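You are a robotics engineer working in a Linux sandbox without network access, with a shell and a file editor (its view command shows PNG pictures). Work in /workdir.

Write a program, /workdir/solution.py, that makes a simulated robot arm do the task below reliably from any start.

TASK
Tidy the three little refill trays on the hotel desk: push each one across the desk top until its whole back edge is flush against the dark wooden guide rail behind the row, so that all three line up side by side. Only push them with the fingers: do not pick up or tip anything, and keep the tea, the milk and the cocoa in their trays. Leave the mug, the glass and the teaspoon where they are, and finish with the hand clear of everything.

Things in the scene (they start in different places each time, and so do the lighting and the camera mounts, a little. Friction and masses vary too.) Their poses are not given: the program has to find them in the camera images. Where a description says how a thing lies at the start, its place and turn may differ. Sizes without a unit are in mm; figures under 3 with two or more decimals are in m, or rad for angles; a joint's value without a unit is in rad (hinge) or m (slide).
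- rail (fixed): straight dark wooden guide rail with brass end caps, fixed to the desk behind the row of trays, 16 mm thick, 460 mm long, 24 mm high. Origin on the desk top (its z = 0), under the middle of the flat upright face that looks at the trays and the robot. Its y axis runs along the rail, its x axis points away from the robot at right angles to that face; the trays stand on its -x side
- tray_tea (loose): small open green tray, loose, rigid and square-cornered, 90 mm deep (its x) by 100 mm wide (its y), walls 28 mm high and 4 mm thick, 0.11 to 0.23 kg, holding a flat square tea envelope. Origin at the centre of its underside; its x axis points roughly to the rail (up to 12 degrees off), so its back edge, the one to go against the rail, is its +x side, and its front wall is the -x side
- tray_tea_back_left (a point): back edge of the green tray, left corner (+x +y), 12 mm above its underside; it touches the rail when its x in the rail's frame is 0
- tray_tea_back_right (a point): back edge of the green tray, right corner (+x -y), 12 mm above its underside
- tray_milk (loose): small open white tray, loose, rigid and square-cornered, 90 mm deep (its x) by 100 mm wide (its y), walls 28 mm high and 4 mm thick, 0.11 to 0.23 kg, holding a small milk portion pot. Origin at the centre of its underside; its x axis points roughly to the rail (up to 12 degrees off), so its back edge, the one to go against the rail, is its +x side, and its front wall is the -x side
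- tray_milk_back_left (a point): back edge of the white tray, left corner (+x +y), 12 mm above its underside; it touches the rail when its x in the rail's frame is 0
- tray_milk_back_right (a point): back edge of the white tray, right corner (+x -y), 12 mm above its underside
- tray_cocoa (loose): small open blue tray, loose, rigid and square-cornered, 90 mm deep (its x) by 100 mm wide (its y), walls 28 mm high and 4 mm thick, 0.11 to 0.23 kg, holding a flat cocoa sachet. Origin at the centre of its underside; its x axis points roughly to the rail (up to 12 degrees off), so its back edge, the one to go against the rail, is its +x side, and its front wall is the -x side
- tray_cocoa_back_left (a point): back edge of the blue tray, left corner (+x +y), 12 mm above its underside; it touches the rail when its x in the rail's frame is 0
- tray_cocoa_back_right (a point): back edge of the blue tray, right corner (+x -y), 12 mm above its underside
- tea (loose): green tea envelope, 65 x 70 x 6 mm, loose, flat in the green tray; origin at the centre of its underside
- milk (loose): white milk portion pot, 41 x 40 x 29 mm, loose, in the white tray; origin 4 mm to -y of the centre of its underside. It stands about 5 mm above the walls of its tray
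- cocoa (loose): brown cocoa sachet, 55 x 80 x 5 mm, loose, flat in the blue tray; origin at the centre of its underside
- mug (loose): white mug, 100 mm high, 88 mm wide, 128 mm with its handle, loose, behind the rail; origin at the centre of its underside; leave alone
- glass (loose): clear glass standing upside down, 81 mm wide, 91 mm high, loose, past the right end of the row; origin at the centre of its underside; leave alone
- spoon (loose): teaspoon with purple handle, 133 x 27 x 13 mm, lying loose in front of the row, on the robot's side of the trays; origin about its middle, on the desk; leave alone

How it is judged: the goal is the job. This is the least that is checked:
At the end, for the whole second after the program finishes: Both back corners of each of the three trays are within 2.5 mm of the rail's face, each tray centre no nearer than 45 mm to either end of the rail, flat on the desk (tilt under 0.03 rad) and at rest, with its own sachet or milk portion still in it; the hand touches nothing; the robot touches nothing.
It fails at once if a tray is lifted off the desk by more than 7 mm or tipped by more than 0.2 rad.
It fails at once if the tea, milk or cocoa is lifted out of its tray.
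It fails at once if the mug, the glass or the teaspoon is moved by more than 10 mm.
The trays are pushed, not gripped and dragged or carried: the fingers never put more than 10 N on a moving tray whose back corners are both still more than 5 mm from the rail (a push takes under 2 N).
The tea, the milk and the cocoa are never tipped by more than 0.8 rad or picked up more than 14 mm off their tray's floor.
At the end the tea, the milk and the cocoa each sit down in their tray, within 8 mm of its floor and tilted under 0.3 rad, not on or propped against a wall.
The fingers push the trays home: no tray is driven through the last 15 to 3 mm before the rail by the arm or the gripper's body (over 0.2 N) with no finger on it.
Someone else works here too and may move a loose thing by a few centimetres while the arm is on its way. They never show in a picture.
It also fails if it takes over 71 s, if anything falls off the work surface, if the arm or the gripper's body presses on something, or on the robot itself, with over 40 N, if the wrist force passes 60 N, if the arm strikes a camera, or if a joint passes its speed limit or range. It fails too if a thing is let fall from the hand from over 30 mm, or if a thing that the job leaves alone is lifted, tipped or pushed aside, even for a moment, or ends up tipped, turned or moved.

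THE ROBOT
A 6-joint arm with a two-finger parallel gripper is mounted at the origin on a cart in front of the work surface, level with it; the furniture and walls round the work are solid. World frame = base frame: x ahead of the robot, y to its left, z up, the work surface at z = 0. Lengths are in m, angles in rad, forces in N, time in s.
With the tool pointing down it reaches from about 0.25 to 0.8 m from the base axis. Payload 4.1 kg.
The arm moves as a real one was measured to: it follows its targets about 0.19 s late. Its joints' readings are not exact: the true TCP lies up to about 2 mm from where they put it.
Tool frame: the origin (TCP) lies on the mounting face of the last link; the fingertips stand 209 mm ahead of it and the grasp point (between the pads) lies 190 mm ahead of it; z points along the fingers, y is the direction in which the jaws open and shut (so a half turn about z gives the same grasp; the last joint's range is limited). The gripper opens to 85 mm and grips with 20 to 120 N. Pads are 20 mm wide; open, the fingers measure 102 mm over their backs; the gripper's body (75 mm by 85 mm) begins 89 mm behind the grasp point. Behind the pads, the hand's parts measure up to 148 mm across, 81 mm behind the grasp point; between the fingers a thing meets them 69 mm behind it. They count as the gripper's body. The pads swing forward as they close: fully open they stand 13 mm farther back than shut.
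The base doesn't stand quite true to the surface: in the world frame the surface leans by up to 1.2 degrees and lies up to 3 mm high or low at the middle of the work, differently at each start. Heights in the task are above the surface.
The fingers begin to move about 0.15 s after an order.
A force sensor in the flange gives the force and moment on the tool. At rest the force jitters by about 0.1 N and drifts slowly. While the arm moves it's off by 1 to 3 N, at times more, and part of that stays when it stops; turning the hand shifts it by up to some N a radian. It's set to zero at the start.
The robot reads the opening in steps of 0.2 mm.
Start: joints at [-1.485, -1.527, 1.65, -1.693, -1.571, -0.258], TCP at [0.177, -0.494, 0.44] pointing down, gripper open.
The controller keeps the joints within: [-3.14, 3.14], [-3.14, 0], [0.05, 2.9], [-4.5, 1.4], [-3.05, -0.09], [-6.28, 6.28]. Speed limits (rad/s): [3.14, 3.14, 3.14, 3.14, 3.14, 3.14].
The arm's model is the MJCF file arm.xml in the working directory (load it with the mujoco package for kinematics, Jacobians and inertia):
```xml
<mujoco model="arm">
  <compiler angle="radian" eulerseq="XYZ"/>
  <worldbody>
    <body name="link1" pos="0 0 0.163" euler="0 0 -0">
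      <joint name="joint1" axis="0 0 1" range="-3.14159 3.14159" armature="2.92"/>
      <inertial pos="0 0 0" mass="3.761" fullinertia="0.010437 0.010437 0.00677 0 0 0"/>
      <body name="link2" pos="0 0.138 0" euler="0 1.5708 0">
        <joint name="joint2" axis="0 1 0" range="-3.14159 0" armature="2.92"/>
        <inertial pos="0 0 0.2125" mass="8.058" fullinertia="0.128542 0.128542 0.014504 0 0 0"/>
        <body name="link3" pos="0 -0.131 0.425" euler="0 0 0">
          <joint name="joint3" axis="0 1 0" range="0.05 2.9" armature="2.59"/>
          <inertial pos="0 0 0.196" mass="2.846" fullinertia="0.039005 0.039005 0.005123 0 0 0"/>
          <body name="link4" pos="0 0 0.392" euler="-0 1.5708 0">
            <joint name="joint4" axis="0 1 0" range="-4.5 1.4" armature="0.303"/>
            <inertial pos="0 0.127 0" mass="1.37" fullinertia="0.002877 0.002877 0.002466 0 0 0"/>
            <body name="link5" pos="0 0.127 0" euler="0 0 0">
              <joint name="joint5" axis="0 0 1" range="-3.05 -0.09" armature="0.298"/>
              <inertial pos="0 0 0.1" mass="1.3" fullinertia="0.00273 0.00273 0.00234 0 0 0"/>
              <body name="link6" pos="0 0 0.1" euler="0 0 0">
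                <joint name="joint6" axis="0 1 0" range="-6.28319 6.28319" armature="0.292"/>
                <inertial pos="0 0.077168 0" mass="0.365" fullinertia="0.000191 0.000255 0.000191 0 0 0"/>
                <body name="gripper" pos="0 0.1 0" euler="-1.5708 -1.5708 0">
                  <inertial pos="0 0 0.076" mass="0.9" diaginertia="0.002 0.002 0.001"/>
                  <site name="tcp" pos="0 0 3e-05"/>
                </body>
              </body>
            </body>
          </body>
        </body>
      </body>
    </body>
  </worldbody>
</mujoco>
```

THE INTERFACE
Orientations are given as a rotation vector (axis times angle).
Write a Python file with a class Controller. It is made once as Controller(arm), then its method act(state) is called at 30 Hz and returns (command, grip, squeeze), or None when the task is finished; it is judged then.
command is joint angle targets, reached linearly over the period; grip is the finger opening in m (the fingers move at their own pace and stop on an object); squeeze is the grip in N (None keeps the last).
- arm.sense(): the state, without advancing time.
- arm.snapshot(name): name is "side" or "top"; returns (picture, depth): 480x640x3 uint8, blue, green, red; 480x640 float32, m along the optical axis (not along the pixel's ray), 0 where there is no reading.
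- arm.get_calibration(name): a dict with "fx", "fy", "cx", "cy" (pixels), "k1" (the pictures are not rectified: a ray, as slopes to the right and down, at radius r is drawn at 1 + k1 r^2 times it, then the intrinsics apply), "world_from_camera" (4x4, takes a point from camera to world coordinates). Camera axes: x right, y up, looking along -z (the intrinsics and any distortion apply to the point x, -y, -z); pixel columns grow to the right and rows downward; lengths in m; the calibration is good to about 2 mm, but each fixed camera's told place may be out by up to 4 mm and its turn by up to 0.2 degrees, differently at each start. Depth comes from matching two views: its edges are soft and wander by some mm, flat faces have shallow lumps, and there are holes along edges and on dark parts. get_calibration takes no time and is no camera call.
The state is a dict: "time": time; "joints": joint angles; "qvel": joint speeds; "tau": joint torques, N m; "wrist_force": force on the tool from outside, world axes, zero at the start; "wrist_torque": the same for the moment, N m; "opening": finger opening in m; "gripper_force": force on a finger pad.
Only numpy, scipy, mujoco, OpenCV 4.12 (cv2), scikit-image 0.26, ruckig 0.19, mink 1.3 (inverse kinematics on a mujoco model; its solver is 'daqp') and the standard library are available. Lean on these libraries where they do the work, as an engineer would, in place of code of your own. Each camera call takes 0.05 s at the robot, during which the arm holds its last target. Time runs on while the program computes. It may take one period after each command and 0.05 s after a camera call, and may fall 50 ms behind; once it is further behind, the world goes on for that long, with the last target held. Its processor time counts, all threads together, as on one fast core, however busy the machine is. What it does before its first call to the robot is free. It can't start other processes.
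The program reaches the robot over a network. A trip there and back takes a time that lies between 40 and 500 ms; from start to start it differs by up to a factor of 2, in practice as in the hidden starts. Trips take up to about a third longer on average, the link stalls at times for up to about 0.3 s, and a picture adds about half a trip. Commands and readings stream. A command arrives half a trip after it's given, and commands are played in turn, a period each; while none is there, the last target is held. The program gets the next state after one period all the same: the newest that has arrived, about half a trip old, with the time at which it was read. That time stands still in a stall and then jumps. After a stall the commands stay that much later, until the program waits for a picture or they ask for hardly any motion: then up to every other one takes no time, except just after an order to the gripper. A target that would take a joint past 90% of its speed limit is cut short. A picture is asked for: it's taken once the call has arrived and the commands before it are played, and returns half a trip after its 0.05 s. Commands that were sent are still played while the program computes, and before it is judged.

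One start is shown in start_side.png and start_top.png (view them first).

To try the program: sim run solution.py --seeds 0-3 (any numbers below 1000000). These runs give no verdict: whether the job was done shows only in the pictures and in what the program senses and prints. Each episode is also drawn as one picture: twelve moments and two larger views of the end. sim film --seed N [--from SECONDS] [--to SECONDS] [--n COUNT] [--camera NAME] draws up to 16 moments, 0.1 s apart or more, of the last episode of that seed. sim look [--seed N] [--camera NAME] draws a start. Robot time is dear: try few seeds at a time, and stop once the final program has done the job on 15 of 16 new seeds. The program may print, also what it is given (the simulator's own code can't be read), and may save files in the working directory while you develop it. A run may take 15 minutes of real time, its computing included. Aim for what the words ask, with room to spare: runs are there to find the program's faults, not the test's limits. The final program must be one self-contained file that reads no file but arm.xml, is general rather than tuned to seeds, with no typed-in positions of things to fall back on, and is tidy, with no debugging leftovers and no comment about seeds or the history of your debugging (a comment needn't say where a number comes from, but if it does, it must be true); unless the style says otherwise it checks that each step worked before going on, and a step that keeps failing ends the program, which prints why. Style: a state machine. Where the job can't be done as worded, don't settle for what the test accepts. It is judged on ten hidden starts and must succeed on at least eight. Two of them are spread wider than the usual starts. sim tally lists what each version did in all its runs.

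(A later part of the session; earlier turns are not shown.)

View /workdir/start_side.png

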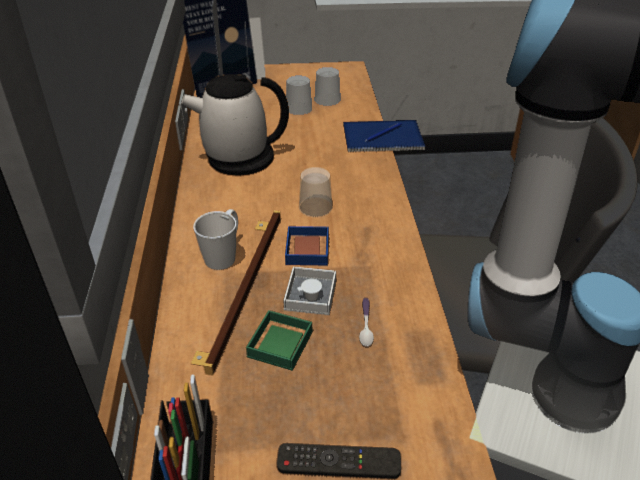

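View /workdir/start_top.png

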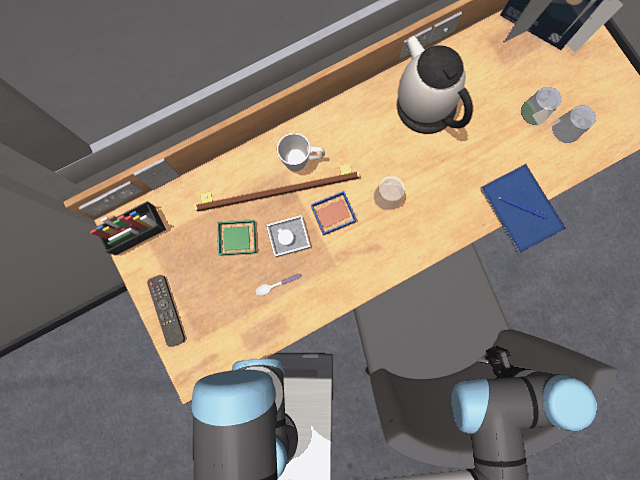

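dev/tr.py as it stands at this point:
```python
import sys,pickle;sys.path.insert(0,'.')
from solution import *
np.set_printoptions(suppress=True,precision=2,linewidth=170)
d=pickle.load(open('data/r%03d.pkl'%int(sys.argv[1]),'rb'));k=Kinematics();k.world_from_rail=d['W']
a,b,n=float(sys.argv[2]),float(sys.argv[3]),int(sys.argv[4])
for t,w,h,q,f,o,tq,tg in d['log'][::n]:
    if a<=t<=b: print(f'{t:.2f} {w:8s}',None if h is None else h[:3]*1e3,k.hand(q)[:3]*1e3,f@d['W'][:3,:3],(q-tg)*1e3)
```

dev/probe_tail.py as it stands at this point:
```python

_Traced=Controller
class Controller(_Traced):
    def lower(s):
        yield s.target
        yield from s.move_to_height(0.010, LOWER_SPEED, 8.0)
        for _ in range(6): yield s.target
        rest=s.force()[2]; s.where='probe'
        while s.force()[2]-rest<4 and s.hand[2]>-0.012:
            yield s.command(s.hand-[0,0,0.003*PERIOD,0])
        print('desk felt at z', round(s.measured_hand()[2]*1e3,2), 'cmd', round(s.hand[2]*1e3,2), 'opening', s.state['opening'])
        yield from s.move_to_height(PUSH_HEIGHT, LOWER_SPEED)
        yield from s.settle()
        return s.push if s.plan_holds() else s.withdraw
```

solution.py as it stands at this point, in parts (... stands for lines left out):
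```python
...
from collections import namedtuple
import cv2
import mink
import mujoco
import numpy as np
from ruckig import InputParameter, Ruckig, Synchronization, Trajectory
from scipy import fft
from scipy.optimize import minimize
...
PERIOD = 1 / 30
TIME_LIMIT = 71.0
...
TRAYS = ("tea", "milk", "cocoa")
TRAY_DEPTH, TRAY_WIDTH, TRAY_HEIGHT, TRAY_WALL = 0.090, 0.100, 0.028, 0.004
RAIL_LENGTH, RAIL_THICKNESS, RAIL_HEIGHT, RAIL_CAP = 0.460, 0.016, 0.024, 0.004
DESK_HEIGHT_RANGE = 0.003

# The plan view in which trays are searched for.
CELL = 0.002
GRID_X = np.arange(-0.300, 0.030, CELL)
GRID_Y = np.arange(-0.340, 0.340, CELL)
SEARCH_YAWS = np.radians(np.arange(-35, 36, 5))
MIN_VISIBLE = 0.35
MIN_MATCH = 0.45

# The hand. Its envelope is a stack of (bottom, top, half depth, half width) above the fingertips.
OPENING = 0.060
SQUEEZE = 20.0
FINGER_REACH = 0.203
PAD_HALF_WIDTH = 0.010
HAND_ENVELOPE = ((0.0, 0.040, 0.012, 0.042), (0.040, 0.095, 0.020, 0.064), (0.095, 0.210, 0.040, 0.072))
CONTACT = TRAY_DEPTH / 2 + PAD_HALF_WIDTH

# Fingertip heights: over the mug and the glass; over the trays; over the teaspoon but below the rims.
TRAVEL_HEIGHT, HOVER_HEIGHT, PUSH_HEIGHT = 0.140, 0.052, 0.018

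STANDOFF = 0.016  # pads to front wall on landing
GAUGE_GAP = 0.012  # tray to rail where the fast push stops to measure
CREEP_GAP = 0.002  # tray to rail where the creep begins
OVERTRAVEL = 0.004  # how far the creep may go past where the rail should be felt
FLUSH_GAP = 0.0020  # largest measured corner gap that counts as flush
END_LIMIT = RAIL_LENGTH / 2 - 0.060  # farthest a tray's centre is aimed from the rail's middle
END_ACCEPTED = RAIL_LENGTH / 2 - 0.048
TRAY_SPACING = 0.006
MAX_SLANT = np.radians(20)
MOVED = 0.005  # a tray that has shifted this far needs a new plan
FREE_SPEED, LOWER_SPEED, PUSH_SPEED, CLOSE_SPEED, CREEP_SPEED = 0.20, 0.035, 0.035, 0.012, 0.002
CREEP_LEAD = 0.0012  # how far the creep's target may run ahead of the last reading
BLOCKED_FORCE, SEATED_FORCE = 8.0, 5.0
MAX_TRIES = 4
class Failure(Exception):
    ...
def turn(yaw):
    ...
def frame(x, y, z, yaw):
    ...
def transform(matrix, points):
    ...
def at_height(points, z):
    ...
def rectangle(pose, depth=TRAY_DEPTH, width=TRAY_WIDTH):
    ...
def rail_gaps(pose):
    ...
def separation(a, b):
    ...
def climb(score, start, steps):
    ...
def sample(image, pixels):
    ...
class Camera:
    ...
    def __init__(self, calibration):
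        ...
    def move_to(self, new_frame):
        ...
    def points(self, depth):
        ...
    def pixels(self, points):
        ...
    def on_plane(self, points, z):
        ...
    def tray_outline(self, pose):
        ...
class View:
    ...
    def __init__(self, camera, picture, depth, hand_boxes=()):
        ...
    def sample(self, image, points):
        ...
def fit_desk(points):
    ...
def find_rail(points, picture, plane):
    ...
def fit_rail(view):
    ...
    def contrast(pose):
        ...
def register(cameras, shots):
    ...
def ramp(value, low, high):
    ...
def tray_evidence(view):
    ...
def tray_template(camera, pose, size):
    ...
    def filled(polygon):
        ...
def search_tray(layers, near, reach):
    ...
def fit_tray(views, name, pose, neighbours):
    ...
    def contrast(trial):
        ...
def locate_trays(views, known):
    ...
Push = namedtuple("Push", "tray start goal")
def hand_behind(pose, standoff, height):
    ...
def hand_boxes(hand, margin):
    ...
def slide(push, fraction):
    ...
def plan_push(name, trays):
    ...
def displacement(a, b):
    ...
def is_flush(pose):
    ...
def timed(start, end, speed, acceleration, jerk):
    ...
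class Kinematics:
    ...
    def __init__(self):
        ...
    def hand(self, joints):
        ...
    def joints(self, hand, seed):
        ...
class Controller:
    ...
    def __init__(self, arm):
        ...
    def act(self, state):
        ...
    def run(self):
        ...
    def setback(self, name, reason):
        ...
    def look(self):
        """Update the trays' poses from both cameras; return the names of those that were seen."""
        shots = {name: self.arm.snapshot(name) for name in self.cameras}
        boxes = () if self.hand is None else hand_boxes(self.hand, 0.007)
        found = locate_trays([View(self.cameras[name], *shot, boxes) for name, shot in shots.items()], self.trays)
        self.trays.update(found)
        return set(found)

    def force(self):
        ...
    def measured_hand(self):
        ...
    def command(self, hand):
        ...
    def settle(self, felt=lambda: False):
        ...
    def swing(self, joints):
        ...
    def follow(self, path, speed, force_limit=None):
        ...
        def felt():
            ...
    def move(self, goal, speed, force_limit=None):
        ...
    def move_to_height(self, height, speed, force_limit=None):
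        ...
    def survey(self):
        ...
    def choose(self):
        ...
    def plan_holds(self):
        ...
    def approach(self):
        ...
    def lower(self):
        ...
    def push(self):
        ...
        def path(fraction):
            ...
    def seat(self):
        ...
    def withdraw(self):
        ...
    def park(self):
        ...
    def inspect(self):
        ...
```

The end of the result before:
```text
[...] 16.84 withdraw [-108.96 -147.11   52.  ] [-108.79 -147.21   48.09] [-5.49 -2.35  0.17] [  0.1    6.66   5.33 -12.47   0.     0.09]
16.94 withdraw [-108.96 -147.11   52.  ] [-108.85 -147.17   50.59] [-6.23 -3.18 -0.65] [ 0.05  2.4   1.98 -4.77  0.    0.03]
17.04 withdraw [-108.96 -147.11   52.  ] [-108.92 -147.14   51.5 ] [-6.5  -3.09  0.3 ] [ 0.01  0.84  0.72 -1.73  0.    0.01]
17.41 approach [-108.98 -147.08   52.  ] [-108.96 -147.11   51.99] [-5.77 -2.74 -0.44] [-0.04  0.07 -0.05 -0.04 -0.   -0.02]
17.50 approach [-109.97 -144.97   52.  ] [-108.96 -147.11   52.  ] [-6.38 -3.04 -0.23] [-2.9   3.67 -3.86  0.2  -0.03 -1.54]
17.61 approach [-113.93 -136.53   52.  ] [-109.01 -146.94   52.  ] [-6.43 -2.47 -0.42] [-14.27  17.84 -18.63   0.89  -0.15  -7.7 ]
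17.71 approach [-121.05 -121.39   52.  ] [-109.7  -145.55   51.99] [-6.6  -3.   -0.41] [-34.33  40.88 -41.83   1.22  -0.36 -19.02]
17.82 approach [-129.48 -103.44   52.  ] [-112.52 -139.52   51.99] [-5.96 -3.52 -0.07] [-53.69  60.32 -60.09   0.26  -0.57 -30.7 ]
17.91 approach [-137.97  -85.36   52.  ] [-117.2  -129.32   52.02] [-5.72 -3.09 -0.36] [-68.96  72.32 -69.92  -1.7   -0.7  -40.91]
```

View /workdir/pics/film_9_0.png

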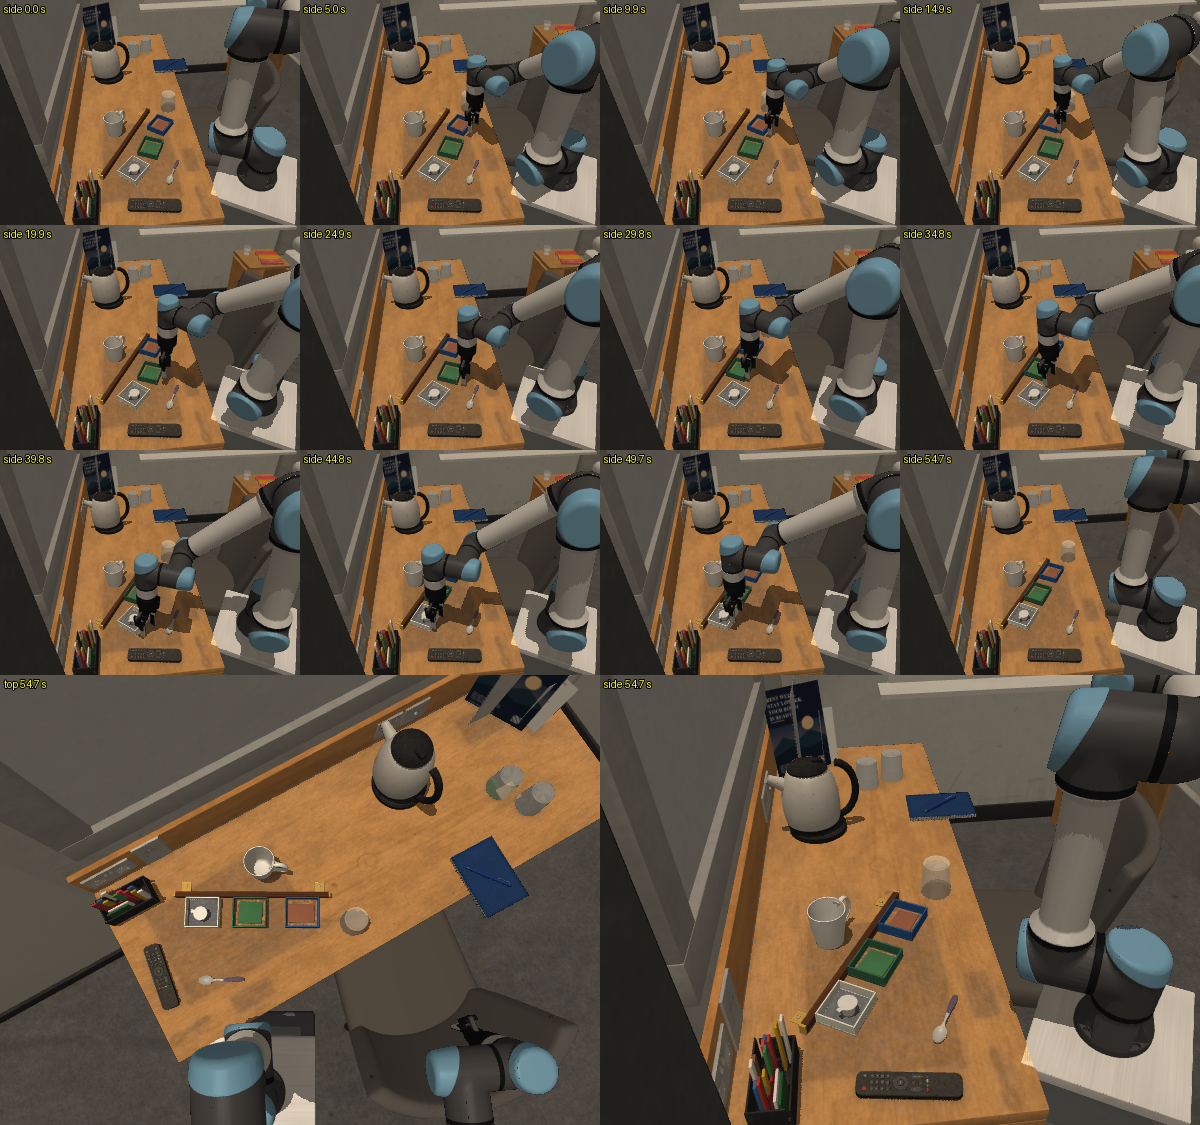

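```bash
cd /workdir; cat > dev/peaks.py <<'E'
import sys,pickle,itertools;sys.path.insert(0,'.')
from solution import *
np.set_printoptions(suppress=True,precision=1,linewidth=170)
for r in sys.argv[1:]:
    d=pickle.load(open('data/r%03d.pkl'%int(r),'rb'));out=[]
    for w,g in itertools.groupby(d['log'],key=lambda e:e[1]):
        g=list(g);F=np.array([e[4] for e in g])
        if w in('lower','push','probe'): out.append(f'{w}:{np.linalg.norm(F-F[0],axis=1).max():.1f}')
        if w=='seat': f0=F[0]
        if w=='withdraw': out.append(f'SEAT:{np.linalg.norm(F-F[-1],axis=1).max():.1f}')
    print(r,' '.join(out))
E
python dev/peaks.py 0
cat > dev/looks.py <<'E'
import sys,pickle;sys.path.insert(0,'.')
from solution import *
import solution
d=pickle.load(open('data/r%03d.pkl'%int(sys.argv[1]),'rb'))
cams={n:Camera(c) for n,c in d['cal'].items()}
for n,c in cams.items(): c.pose=d['poses'][n];c.inverse=np.linalg.inv(c.pose)
idx=[int(a) for a in sys.argv[2:]];rows=[]
for i in idx:
    L=d['looks'][i];row=[];bx=() if L['hand'] is None else hand_boxes(L['hand'],.007)
    vs=[View(cams[n],*L['shots'][n],bx) for n in cams]
    plans=[(v.camera,*tray_evidence(v)) for v in vs]
    print(i,L['where'],[(n,np.round(search_tray([(c,e[n],v) for c,e,v in plans],p,.08)[1:],2)) for n,p in L['trays'].items()])
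    for n,v in zip(cams,vs):
        X,Y=np.mgrid[.05:-.25:-.0008,.3:-.36:-.0008];P=at_height(np.dstack([X,Y]),TRAY_HEIGHT)
        im=v.sample(L['shots'][n][0],P);hid=v.sample(v.visible,P)<.5;im[hid]=im[hid]*.7+[70,0,70]
        px=lambda p:(16*np.c_[(.3-p[:,1])/.0008,(.05-p[:,0])/.0008]).round().astype('i4')
        for p in L['trays'].values(): cv2.polylines(im,[px(v.camera.tray_outline(p))],True,(0,0,255),1,shift=4)
        cv2.putText(im,f"{L['t']:.1f} {L['where']}",(5,18),0,.6,(255,255,255),2);row.append(im)
    rows.append(np.hstack(row))
cv2.imwrite('dev/o.png',np.vstack(rows))
E
python dev/looks.py 0 1 3 7 9 11
```

View /workdir/dev/o.png

```text
0 lower:1.6 probe:23.8 push:2.4 SEAT:11.6 lower:2.3 probe:51.9 push:2.1 SEAT:16.5 lower:1.7 probe:24.2 push:2.9 SEAT:13.0
1 approach [('tea', array([0.82, 1.  ], dtype=float32)), ('milk', array([0.9, 1. ], dtype=float32)), ('cocoa', array([0.76, 0.59], dtype=float32))]
3 push [('tea', array([0.81, 1.  ], dtype=float32)), ('milk', array([0.9, 1. ], dtype=float32)), ('cocoa', array([0.83, 0.47], dtype=float32))]
7 push [('tea', array([0.88, 0.41], dtype=float32)), ('milk', array([0.92, 1.  ], dtype=float32)), ('cocoa', array([0.64, 1.  ], dtype=float32))]
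9 approach [('tea', array([0.72, 1.  ], dtype=float32)), ('milk', array([0.91, 0.6 ], dtype=float32)), ('cocoa', array([0.64, 1.  ], dtype=float32))]
11 push [('tea', array([0.72, 1.  ], dtype=float32)), ('milk', array([0.92, 0.36], dtype=float32)), ('cocoa', array([0.65, 1.  ], dtype=float32))]
```

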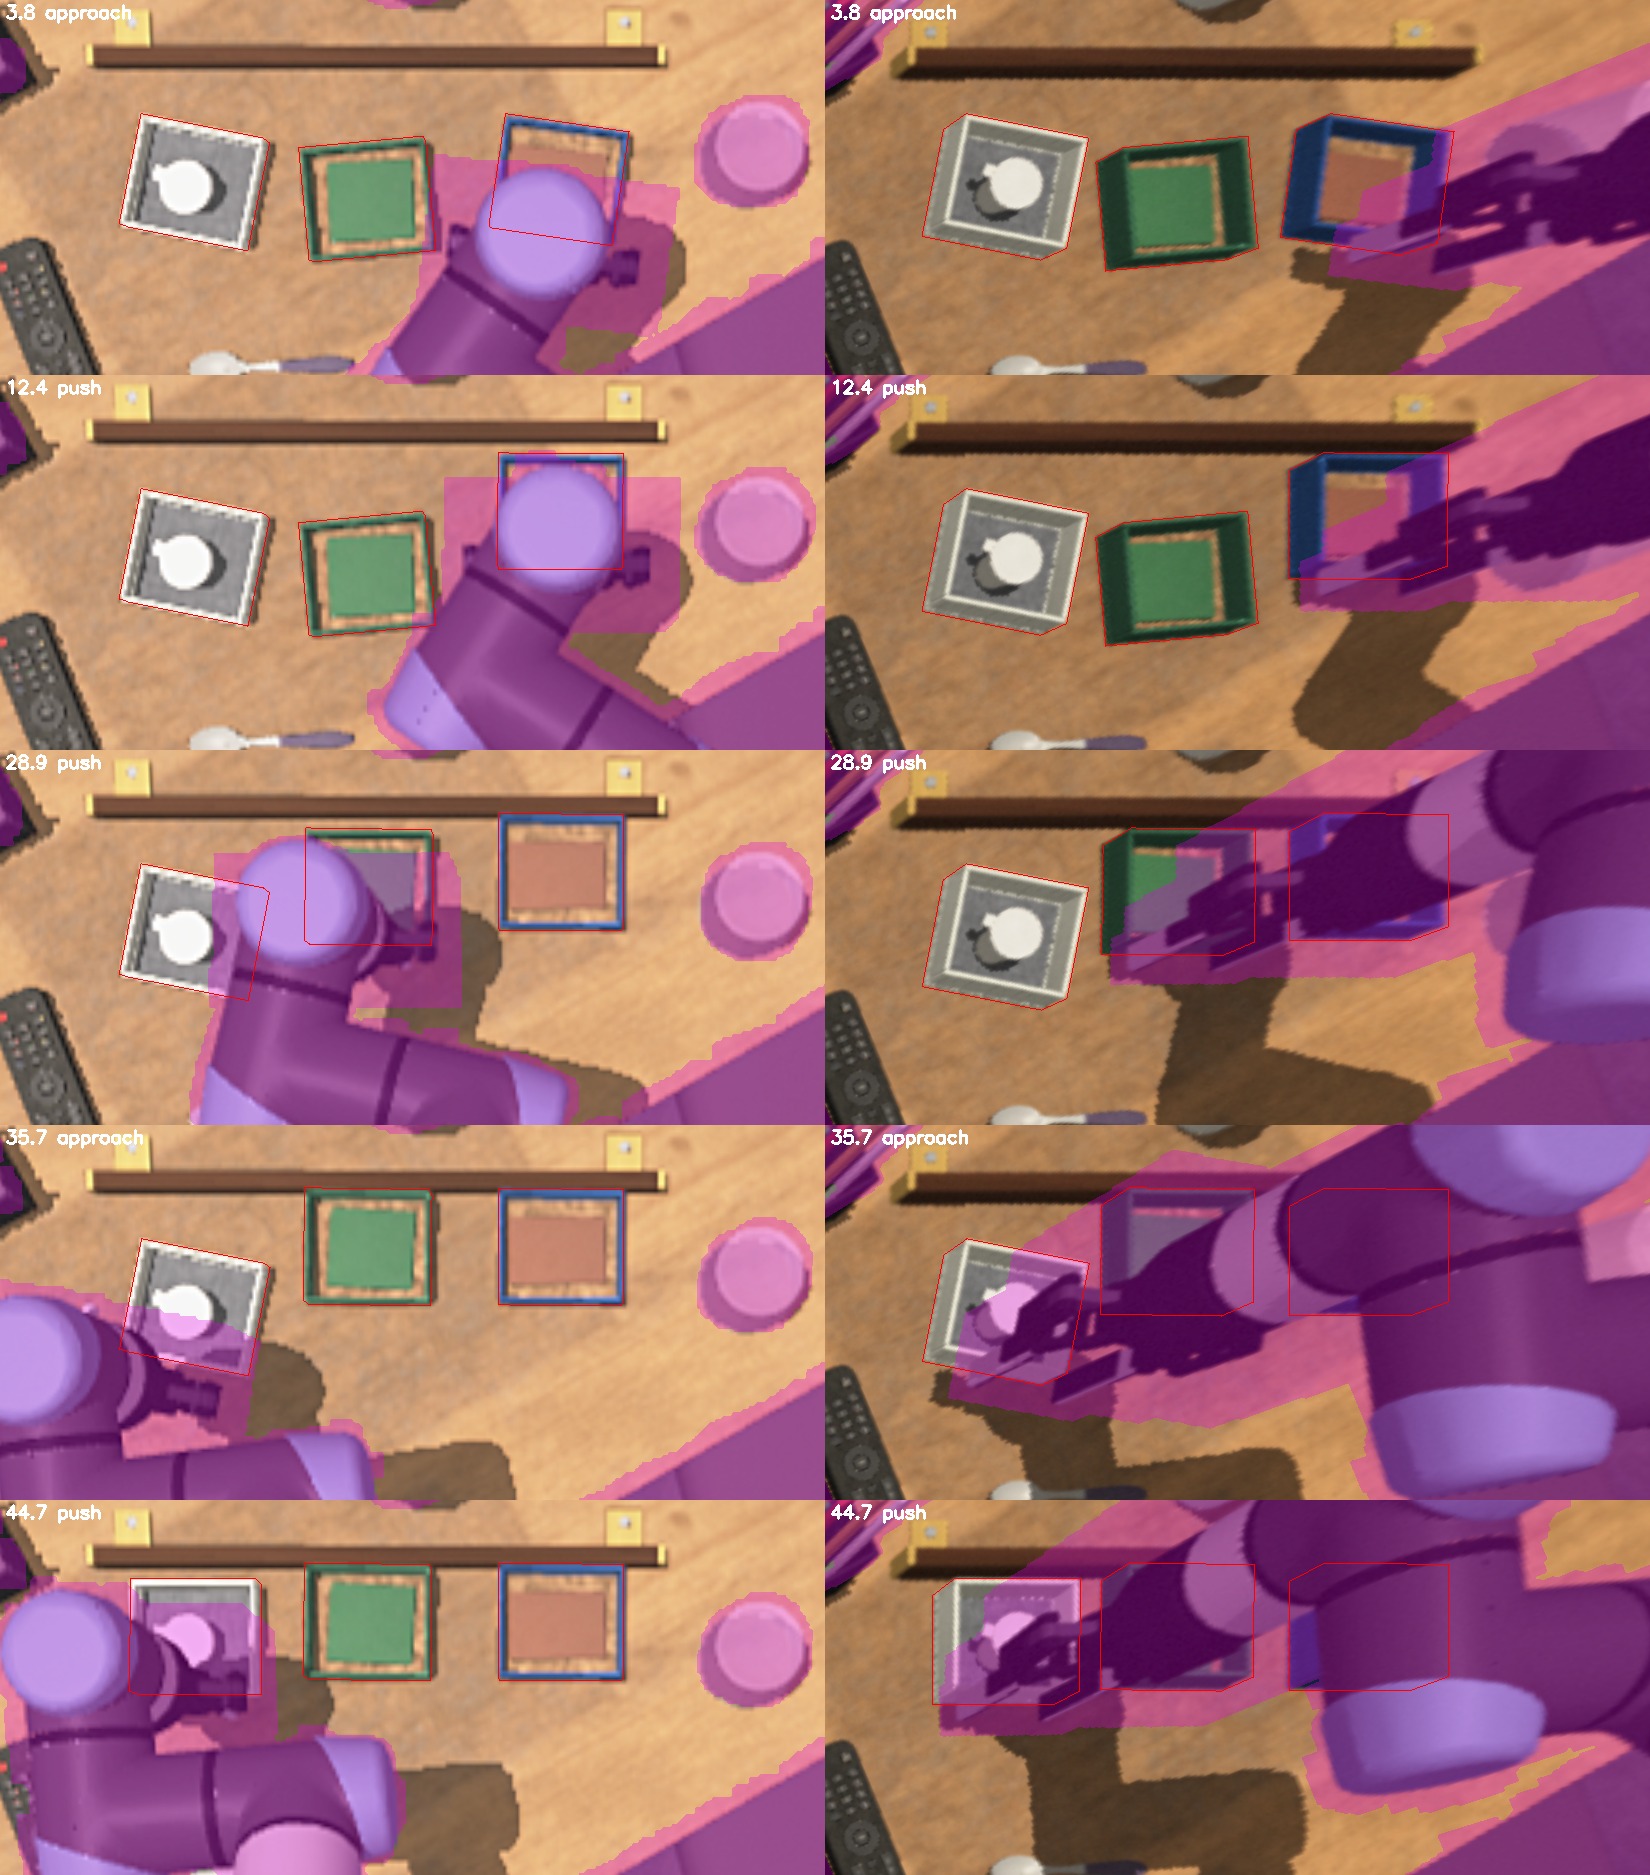

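```bash
cd /workdir; python - <<'E'
s=open('solution.py').read()
s=s.replace("((0.0, 0.040, 0.012, 0.042), (0.040, 0.095, 0.020, 0.064), (0.095, 0.210, 0.040, 0.072))","((0.0, 0.040, 0.011, 0.040), (0.040, 0.125, 0.018, 0.068), (0.100, 0.210, 0.038, 0.043))")
s=s.replace("hand_boxes(self.hand, 0.007)","hand_boxes(self.hand, 0.004)").replace("MIN_VISIBLE = 0.35","MIN_VISIBLE = 0.25")
open('solution.py','w').write(s)
E
sed -i 's/,.007)/,.004)/' dev/looks.py
cat > dev/probe_tail.py <<'E'

_Traced=Controller
class Controller(_Traced):
    probed=False
    def lower(s):
        if s.probed: return (yield from super().lower())
        s.probed=True
        yield s.target
        yield from s.move_to_height(0.009, LOWER_SPEED, 8.0)
        for _ in range(6): yield s.target
        rest=s.force()[2]; s.where='probe'
        while s.force()[2]-rest<3 and s.hand[2]>-0.012:
            yield s.command(s.hand-[0,0,0.002*PERIOD*(s.measured_hand()[2]-s.hand[2]<.0007),0])
        print('desk felt at z', round(s.measured_hand()[2]*1e3,2), 'level', (s.kinematics.world_from_rail@[-.09,0,0,1])[2].round(4))
        yield from s.move_to_height(PUSH_HEIGHT, LOWER_SPEED)
        yield from s.settle()
        return s.push if s.plan_holds() else s.withdraw
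E
cat solution.py dev/trace_tail.py dev/probe_tail.py > dev/probe.py; sim run dev/probe.py --seeds 1-5; python dev/peaks.py 1 2 3 4 5
```

```text
seed 1: ran (51.15 s, 0.46 s of it while the program computed)
  peaks (forces smoothed over 0.04 s; joint_speed as a share of its limit): {'wrist_N': 11.84, 'joint_speed': 0.35}
  printed:
      0.0 survey    tea y139.1 g75.1,71.6 | milk y-135.4 g71.2,72.8 | cocoa y-7.7 g62.2,60.6
      3.8 approach hand -188.0,-136.6 tea y139.2 g75.2,71.7 | milk y-135.2 g71.6,72.9 | cocoa y-7.6 g62.3,60.7
    desk felt at z -0.77 level -0.0
     12.6 probe    hand -188.0,-136.6 tea y139.2 g75.1,71.8 | milk y-135.2 g71.4,73.1 | cocoa y-7.6 g62.4,60.6
     15.8 push     hand -112.0,-135.4 tea y139.2 g75.2,71.6 | milk y-135.7 g14.4,13.4 | cocoa y-7.5 g62.7,60.7
     21.1 withdraw hand -106.3,-135.4 tea y139.2 g75.2,71.8 | milk y-135.5 g-0.2,-1.0 | cocoa y-7.4 g62.7,60.9
     23.1 approach hand -177.8,-6.1 tea y139.1 g75.3,71.7 | milk y-136.0 g-0.9,-1.2 | cocoa y-7.4 g62.7,60.9
     25.1 lower    hand -177.8,-6.1 tea y139.1 g75.3,71.6 | milk y-136.0 g-0.9,-1.2 | cocoa y-7.5 g62.6,61.1
     28.1 push     hand -112.0,-7.4 tea y139.0 g75.4,71.8 | milk y-136.0 g-0.7,-1.4 | cocoa y-8.1 g14.6,13.9
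     33.1 withdraw hand -106.6,-7.4 tea y139.0 g75.5,71.8 | milk y-136.0 g-0.8,-1.3 | cocoa y-7.9 g0.1,-0.9
     35.1 approach hand -189.6,141.6 tea y139.7 g75.4,72.1 | milk y-135.9 g-1.0,-1.2 | cocoa y-8.1 g-0.6,-1.1
     37.1 lower    hand -189.6,141.6 tea y139.7 g75.6,72.3 | milk y-135.9 g-1.0,-1.2 | cocoa y-8.0 g-0.7,-1.0
     40.4 push     hand -112.0,139.0 tea y139.2 g14.4,14.0 | milk y-136.1 g-0.6,-1.4 | cocoa y-8.2 g-0.3,-0.9
     45.6 withdraw hand -106.7,139.0 tea y139.3 g-0.3,-0.6 | milk y-136.0 g-0.7,-1.4 | cocoa y-8.2 g-0.3,-0.9
     49.3 inspect   tea y138.9 g-0.6,-1.0 | milk y-135.9 g-0.9,-1.3 | cocoa y-8.1 g-0.6,-1.1
    Done at 49.8 s. Widest corner gap of each tray, mm: tea -0.6, milk -0.9, cocoa -0.6
    trace 3
seed 2: ran (47.97 s, 0.47 s of it while the program computed)
  peaks (forces smoothed over 0.04 s; joint_speed as a share of its limit): {'wrist_N': 14.79, 'joint_speed': 0.35}
  printed:
      0.0 survey    tea y3.3 g85.1,67.3 | milk y-136.3 g74.6,60.4 | cocoa y144.9 g56.3,62.3
      3.7 approach hand -182.3,-126.2 tea y3.5 g85.2,67.1 | milk y-136.2 g75.3,60.4 | cocoa y144.9 g56.5,62.3
    desk felt at z 1.28 level -0.0005
     11.4 probe    hand -182.3,-126.2 tea y3.4 g85.3,67.2 | milk y-136.1 g75.4,60.3 | cocoa y144.9 g56.3,62.3
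     14.4 push     hand -112.0,-136.3 tea y3.5 g85.4,67.1 | milk y-136.8 g8.3,8.1 | cocoa y144.9 g56.3,62.3
     19.1 withdraw hand -112.0,-136.3 tea y3.5 g85.4,67.2 | milk y-136.5 g-0.5,-1.1 | cocoa y144.9 g56.5,62.3
     21.2 approach hand -190.4,16.4 tea y2.9 g85.9,67.5 | milk y-137.5 g-0.9,-1.4 | cocoa y144.8 g56.3,62.3
     23.1 lower    hand -190.4,16.4 tea y3.2 g85.5,67.9 | milk y-137.5 g-0.9,-1.5 | cocoa y144.8 g56.3,62.4
     26.6 push     hand -112.0,3.5 tea y1.8 g9.2,8.5 | milk y-137.9 g-0.5,-1.4 | cocoa y144.6 g56.6,62.2
     31.4 withdraw hand -111.7,3.5 tea y1.9 g-0.3,-0.7 | milk y-137.9 g-0.7,-1.3 | cocoa y144.6 g56.6,62.2
     33.2 approach hand -175.2,140.6 tea y2.1 g-0.9,-0.8 | milk y-137.9 g-0.6,-1.4 | cocoa y144.6 g56.7,62.6
     35.2 lower    hand -175.2,140.6 tea y2.3 g-0.9,-0.7 | milk y-138.0 g-0.7,-1.6 | cocoa y144.5 g56.8,62.5
     38.0 push     hand -112.0,144.6 tea y2.1 g-0.7,-0.6 | milk y-137.8 g-0.6,-1.7 | cocoa y144.5 g9.3,9.1
     42.5 withdraw hand -111.7,144.6 tea y2.1 g-0.7,-0.6 | milk y-137.9 g-0.7,-1.7 | cocoa y144.7 g-0.7,-0.4
     46.3 inspect   tea y2.3 g-0.9,-0.9 | milk y-137.4 g-0.9,-1.6 | cocoa y144.8 g-0.6,-1.2
    Done at 46.6 s. Widest corner gap of each tray, mm: tea -0.9, milk -0.9, cocoa -0.6
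    trace 2
seed 3: ran (51.08 s, 0.59 s of it while the program computed)
  peaks (forces smoothed over 0.04 s; joint_speed as a share of its limit): {'wrist_N': 14.11, 'joint_speed': 0.35}
  printed:
      0.0 survey    tea y-138.4 g75.5,63.0 | milk y-6.3 g52.5,53.7 | cocoa y139.2 g76.9,95.2
      3.8 approach hand -184.4,-129.6 tea y-138.4 g77.2,62.5 | milk y-6.3 g52.3,53.9 | cocoa y139.3 g76.9,95.3
    desk felt at z -3.83 level 0.0006
     14.3 probe    hand -184.4,-129.6 tea y-138.3 g76.8,62.7 | milk y-6.3 g52.3,53.9 | cocoa y139.3 g76.9,95.3
     17.6 push     hand -112.0,-138.4 tea y-139.0 g14.0,13.5 | milk y-6.1 g52.9,53.7 | cocoa y139.3 g76.9,95.3
     22.1 withdraw hand -108.1,-138.4 tea y-138.9 g1.0,0.1 | milk y-6.1 g53.1,53.6 | cocoa y139.3 g76.9,95.2
     24.0 approach hand -169.3,-6.4 tea y-138.6 g0.2,-0.1 | milk y-6.2 g53.1,53.7 | cocoa y139.3 g76.9,95.3
     26.1 lower    hand -169.3,-6.4 tea y-138.6 g0.1,-0.1 | milk y-6.5 g53.0,53.7 | cocoa y139.2 g76.9,95.2
     28.7 push     hand -112.0,-6.1 tea y-138.7 g0.1,0.0 | milk y-6.3 g14.0,13.1 | cocoa y139.1 g77.3,95.2
     33.4 withdraw hand -108.1,-6.1 tea y-138.7 g0.1,-0.1 | milk y-6.8 g1.0,0.2 | cocoa y139.2 g77.4,95.3
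     35.4 approach hand -200.5,126.5 tea y-138.7 g0.3,-0.1 | milk y-6.8 g0.1,0.2 | cocoa y139.6 g77.6,95.3
     37.4 lower    hand -200.5,126.5 tea y-138.6 g0.2,0.0 | milk y-6.8 g0.1,0.2 | cocoa y139.5 g77.6,95.2
     41.2 push     hand -112.0,139.2 tea y-138.8 g-0.5,-0.9 | milk y-6.9 g-0.5,-0.1 | cocoa y139.1 g13.7,13.9
     45.7 withdraw hand -108.1,139.2 tea y-138.7 g-0.6,-0.9 | milk y-6.9 g-0.4,-0.3 | cocoa y139.0 g0.7,0.6
     49.3 inspect   tea y-138.6 g-0.1,-0.1 | milk y-6.8 g0.1,0.2 | cocoa y138.7 g0.6,0.2
    Done at 49.7 s. Widest corner gap of each tray, mm: tea -0.1, milk 0.2, cocoa 0.6
    trace 1
seed 4: ran (47.33 s, 0.4 s of it while the program computed)
  peaks (forces smoothed over 0.04 s; joint_speed as a share of its limit): {'wrist_N': 12.88, 'joint_speed': 0.35}
  printed:
      0.0 survey    tea y138.9 g65.7,53.5 | milk y-135.2 g67.7,67.3 | cocoa y2.0 g48.7,43.2
      3.5 approach hand -183.5,-134.9 tea y138.8 g66.0,53.3 | milk y-135.2 g67.9,67.7 | cocoa y2.0 g48.7,43.2
    desk felt at z 3.44 level -0.0005
     10.3 probe    hand -183.5,-134.9 tea y138.9 g65.9,53.5 | milk y-135.3 g67.8,67.5 | cocoa y2.0 g48.7,43.2
     13.4 push     hand -112.0,-135.2 tea y138.8 g66.1,53.2 | milk y-136.1 g15.2,13.6 | cocoa y1.8 g48.5,43.3
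     18.3 withdraw hand -106.6,-135.2 tea y138.8 g66.0,53.3 | milk y-135.7 g0.3,-0.7 | cocoa y1.8 g48.5,43.3
     20.3 approach hand -161.7,5.5 tea y138.8 g66.0,53.4 | milk y-135.7 g-0.5,-1.2 | cocoa y2.1 g48.9,43.3
     22.2 lower    hand -161.7,5.5 tea y138.7 g65.9,53.4 | milk y-135.6 g-0.5,-1.3 | cocoa y2.0 g48.9,43.4
     24.7 push     hand -112.0,1.8 tea y138.7 g66.2,53.3 | milk y-135.7 g-0.6,-1.2 | cocoa y1.2 g14.8,14.2
     29.7 withdraw hand -106.7,1.8 tea y138.6 g66.3,53.4 | milk y-135.7 g-0.6,-1.3 | cocoa y0.9 g0.0,-0.4
     31.6 approach hand -174.9,147.8 tea y138.8 g66.3,53.7 | milk y-135.8 g-0.8,-1.2 | cocoa y1.1 g-0.6,-0.6
     33.6 lower    hand -174.9,147.8 tea y138.7 g66.3,53.6 | milk y-135.8 g-0.6,-1.1 | cocoa y1.0 g-0.6,-0.5
     36.8 push     hand -112.0,138.6 tea y138.2 g14.7,14.2 | milk y-135.7 g-0.8,-1.3 | cocoa y0.9 g-1.0,-0.8
     41.9 withdraw hand -106.7,138.6 tea y138.3 g-0.4,-0.3 | milk y-135.7 g-0.7,-1.2 | cocoa y1.0 g-1.1,-1.0
     45.5 inspect   tea y138.1 g-0.4,-0.9 | milk y-135.5 g-1.0,-1.1 | cocoa y1.1 g-0.7,-0.7
    Done at 46.0 s. Widest corner gap of each tray, mm: tea -0.4, milk -1.0, cocoa -0.7
    trace 4
seed 5: ran (49.56 s, 0.43 s of it while the program computed)
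  peaks (forces smoothed over 0.04 s; joint_speed as a share of its limit): {'wrist_N': 12.02, 'joint_speed': 0.35}
  printed:
      0.0 survey    tea y7.9 g97.1,79.5 | milk y138.2 g92.2,83.0 | cocoa y-132.5 g61.6,75.8
      3.8 approach hand -183.5,-142.6 tea y7.8 g97.5,79.6 | milk y138.1 g92.2,82.9 | cocoa y-132.4 g62.6,76.2
    desk felt at z 0.41 level 0.0007
     11.9 probe    hand -183.5,-142.6 tea y7.9 g97.3,79.5 | milk y138.1 g92.2,82.9 | cocoa y-132.7 g62.5,76.2
     15.0 push     hand -112.0,-132.5 tea y7.6 g98.0,79.6 | milk y138.1 g92.2,82.9 | cocoa y-132.1 g13.3,13.3
     19.7 withdraw hand -108.3,-132.5 tea y7.8 g98.0,79.6 | milk y138.1 g92.2,82.9 | cocoa y-132.1 g0.7,0.5
     21.7 approach hand -202.8,20.8 tea y8.4 g98.3,80.0 | milk y138.2 g93.0,82.8 | cocoa y-132.5 g0.2,-0.1
     23.7 lower    hand -202.8,20.8 tea y8.2 g98.3,80.0 | milk y138.1 g92.6,82.9 | cocoa y-132.5 g0.3,-0.3
     27.3 push     hand -112.0,7.8 tea y7.3 g13.6,13.0 | milk y138.0 g93.2,82.8 | cocoa y-132.5 g-0.4,-0.8
     31.9 withdraw hand -108.3,7.8 tea y7.4 g1.1,0.2 | milk y138.1 g93.3,82.9 | cocoa y-132.5 g-0.3,-0.7
     33.8 approach hand -203.5,145.4 tea y6.9 g0.8,0.0 | milk y138.7 g93.2,82.8 | cocoa y-132.5 g0.6,-0.4
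     35.9 lower    hand -203.5,145.4 tea y7.0 g0.7,0.1 | milk y138.5 g93.1,82.6 | cocoa y-132.5 g0.3,-0.3
     39.7 push     hand -112.0,138.1 tea y6.7 g0.3,-0.7 | milk y138.5 g13.2,12.9 | cocoa y-132.5 g-0.2,-0.7
     44.2 withdraw hand -108.4,138.1 tea y6.7 g0.5,-0.8 | milk y138.8 g0.2,0.1 | cocoa y-132.5 g-0.3,-0.4
     47.9 inspect   tea y7.0 g0.9,-0.1 | milk y138.2 g0.5,-0.1 | cocoa y-132.5 g-0.0,-0.3
    Done at 48.2 s. Widest corner gap of each tray, mm: tea 0.9, milk 0.5, cocoa -0.0
    trace 5
seed 1 drawn, picture: /workdir/pics/film_14_1.png
seed 2 drawn, picture: /workdir/pics/film_14_2.png
seed 3 drawn, picture: /workdir/pics/film_14_3.png
seed 4 drawn, picture: /workdir/pics/film_14_4.png
seed 5 drawn, picture: /workdir/pics/film_14_5.png
5 run
1 lower:1.4 probe:14.3 push:2.0 SEAT:10.3 lower:1.4 push:1.8 SEAT:11.2 lower:1.1 push:2.5 SEAT:12.0
2 lower:2.3 probe:14.3 push:2.0 SEAT:10.6 lower:2.0 push:2.2 SEAT:14.3 lower:1.9 push:1.8 SEAT:11.9
3 lower:2.3 probe:11.2 push:2.2 SEAT:11.5 lower:1.9 push:2.5 SEAT:10.1 lower:1.5 push:1.7 SEAT:12.9
4 lower:2.0 probe:12.1 push:1.6 SEAT:11.5 lower:1.6 push:2.6 SEAT:12.2 lower:1.6 push:1.8 SEAT:14.1
5 lower:2.0 probe:9.5 push:2.0 SEAT:12.1 lower:1.4 push:2.2 SEAT:12.6 lower:1.6 push:2.3 SEAT:11.9
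```

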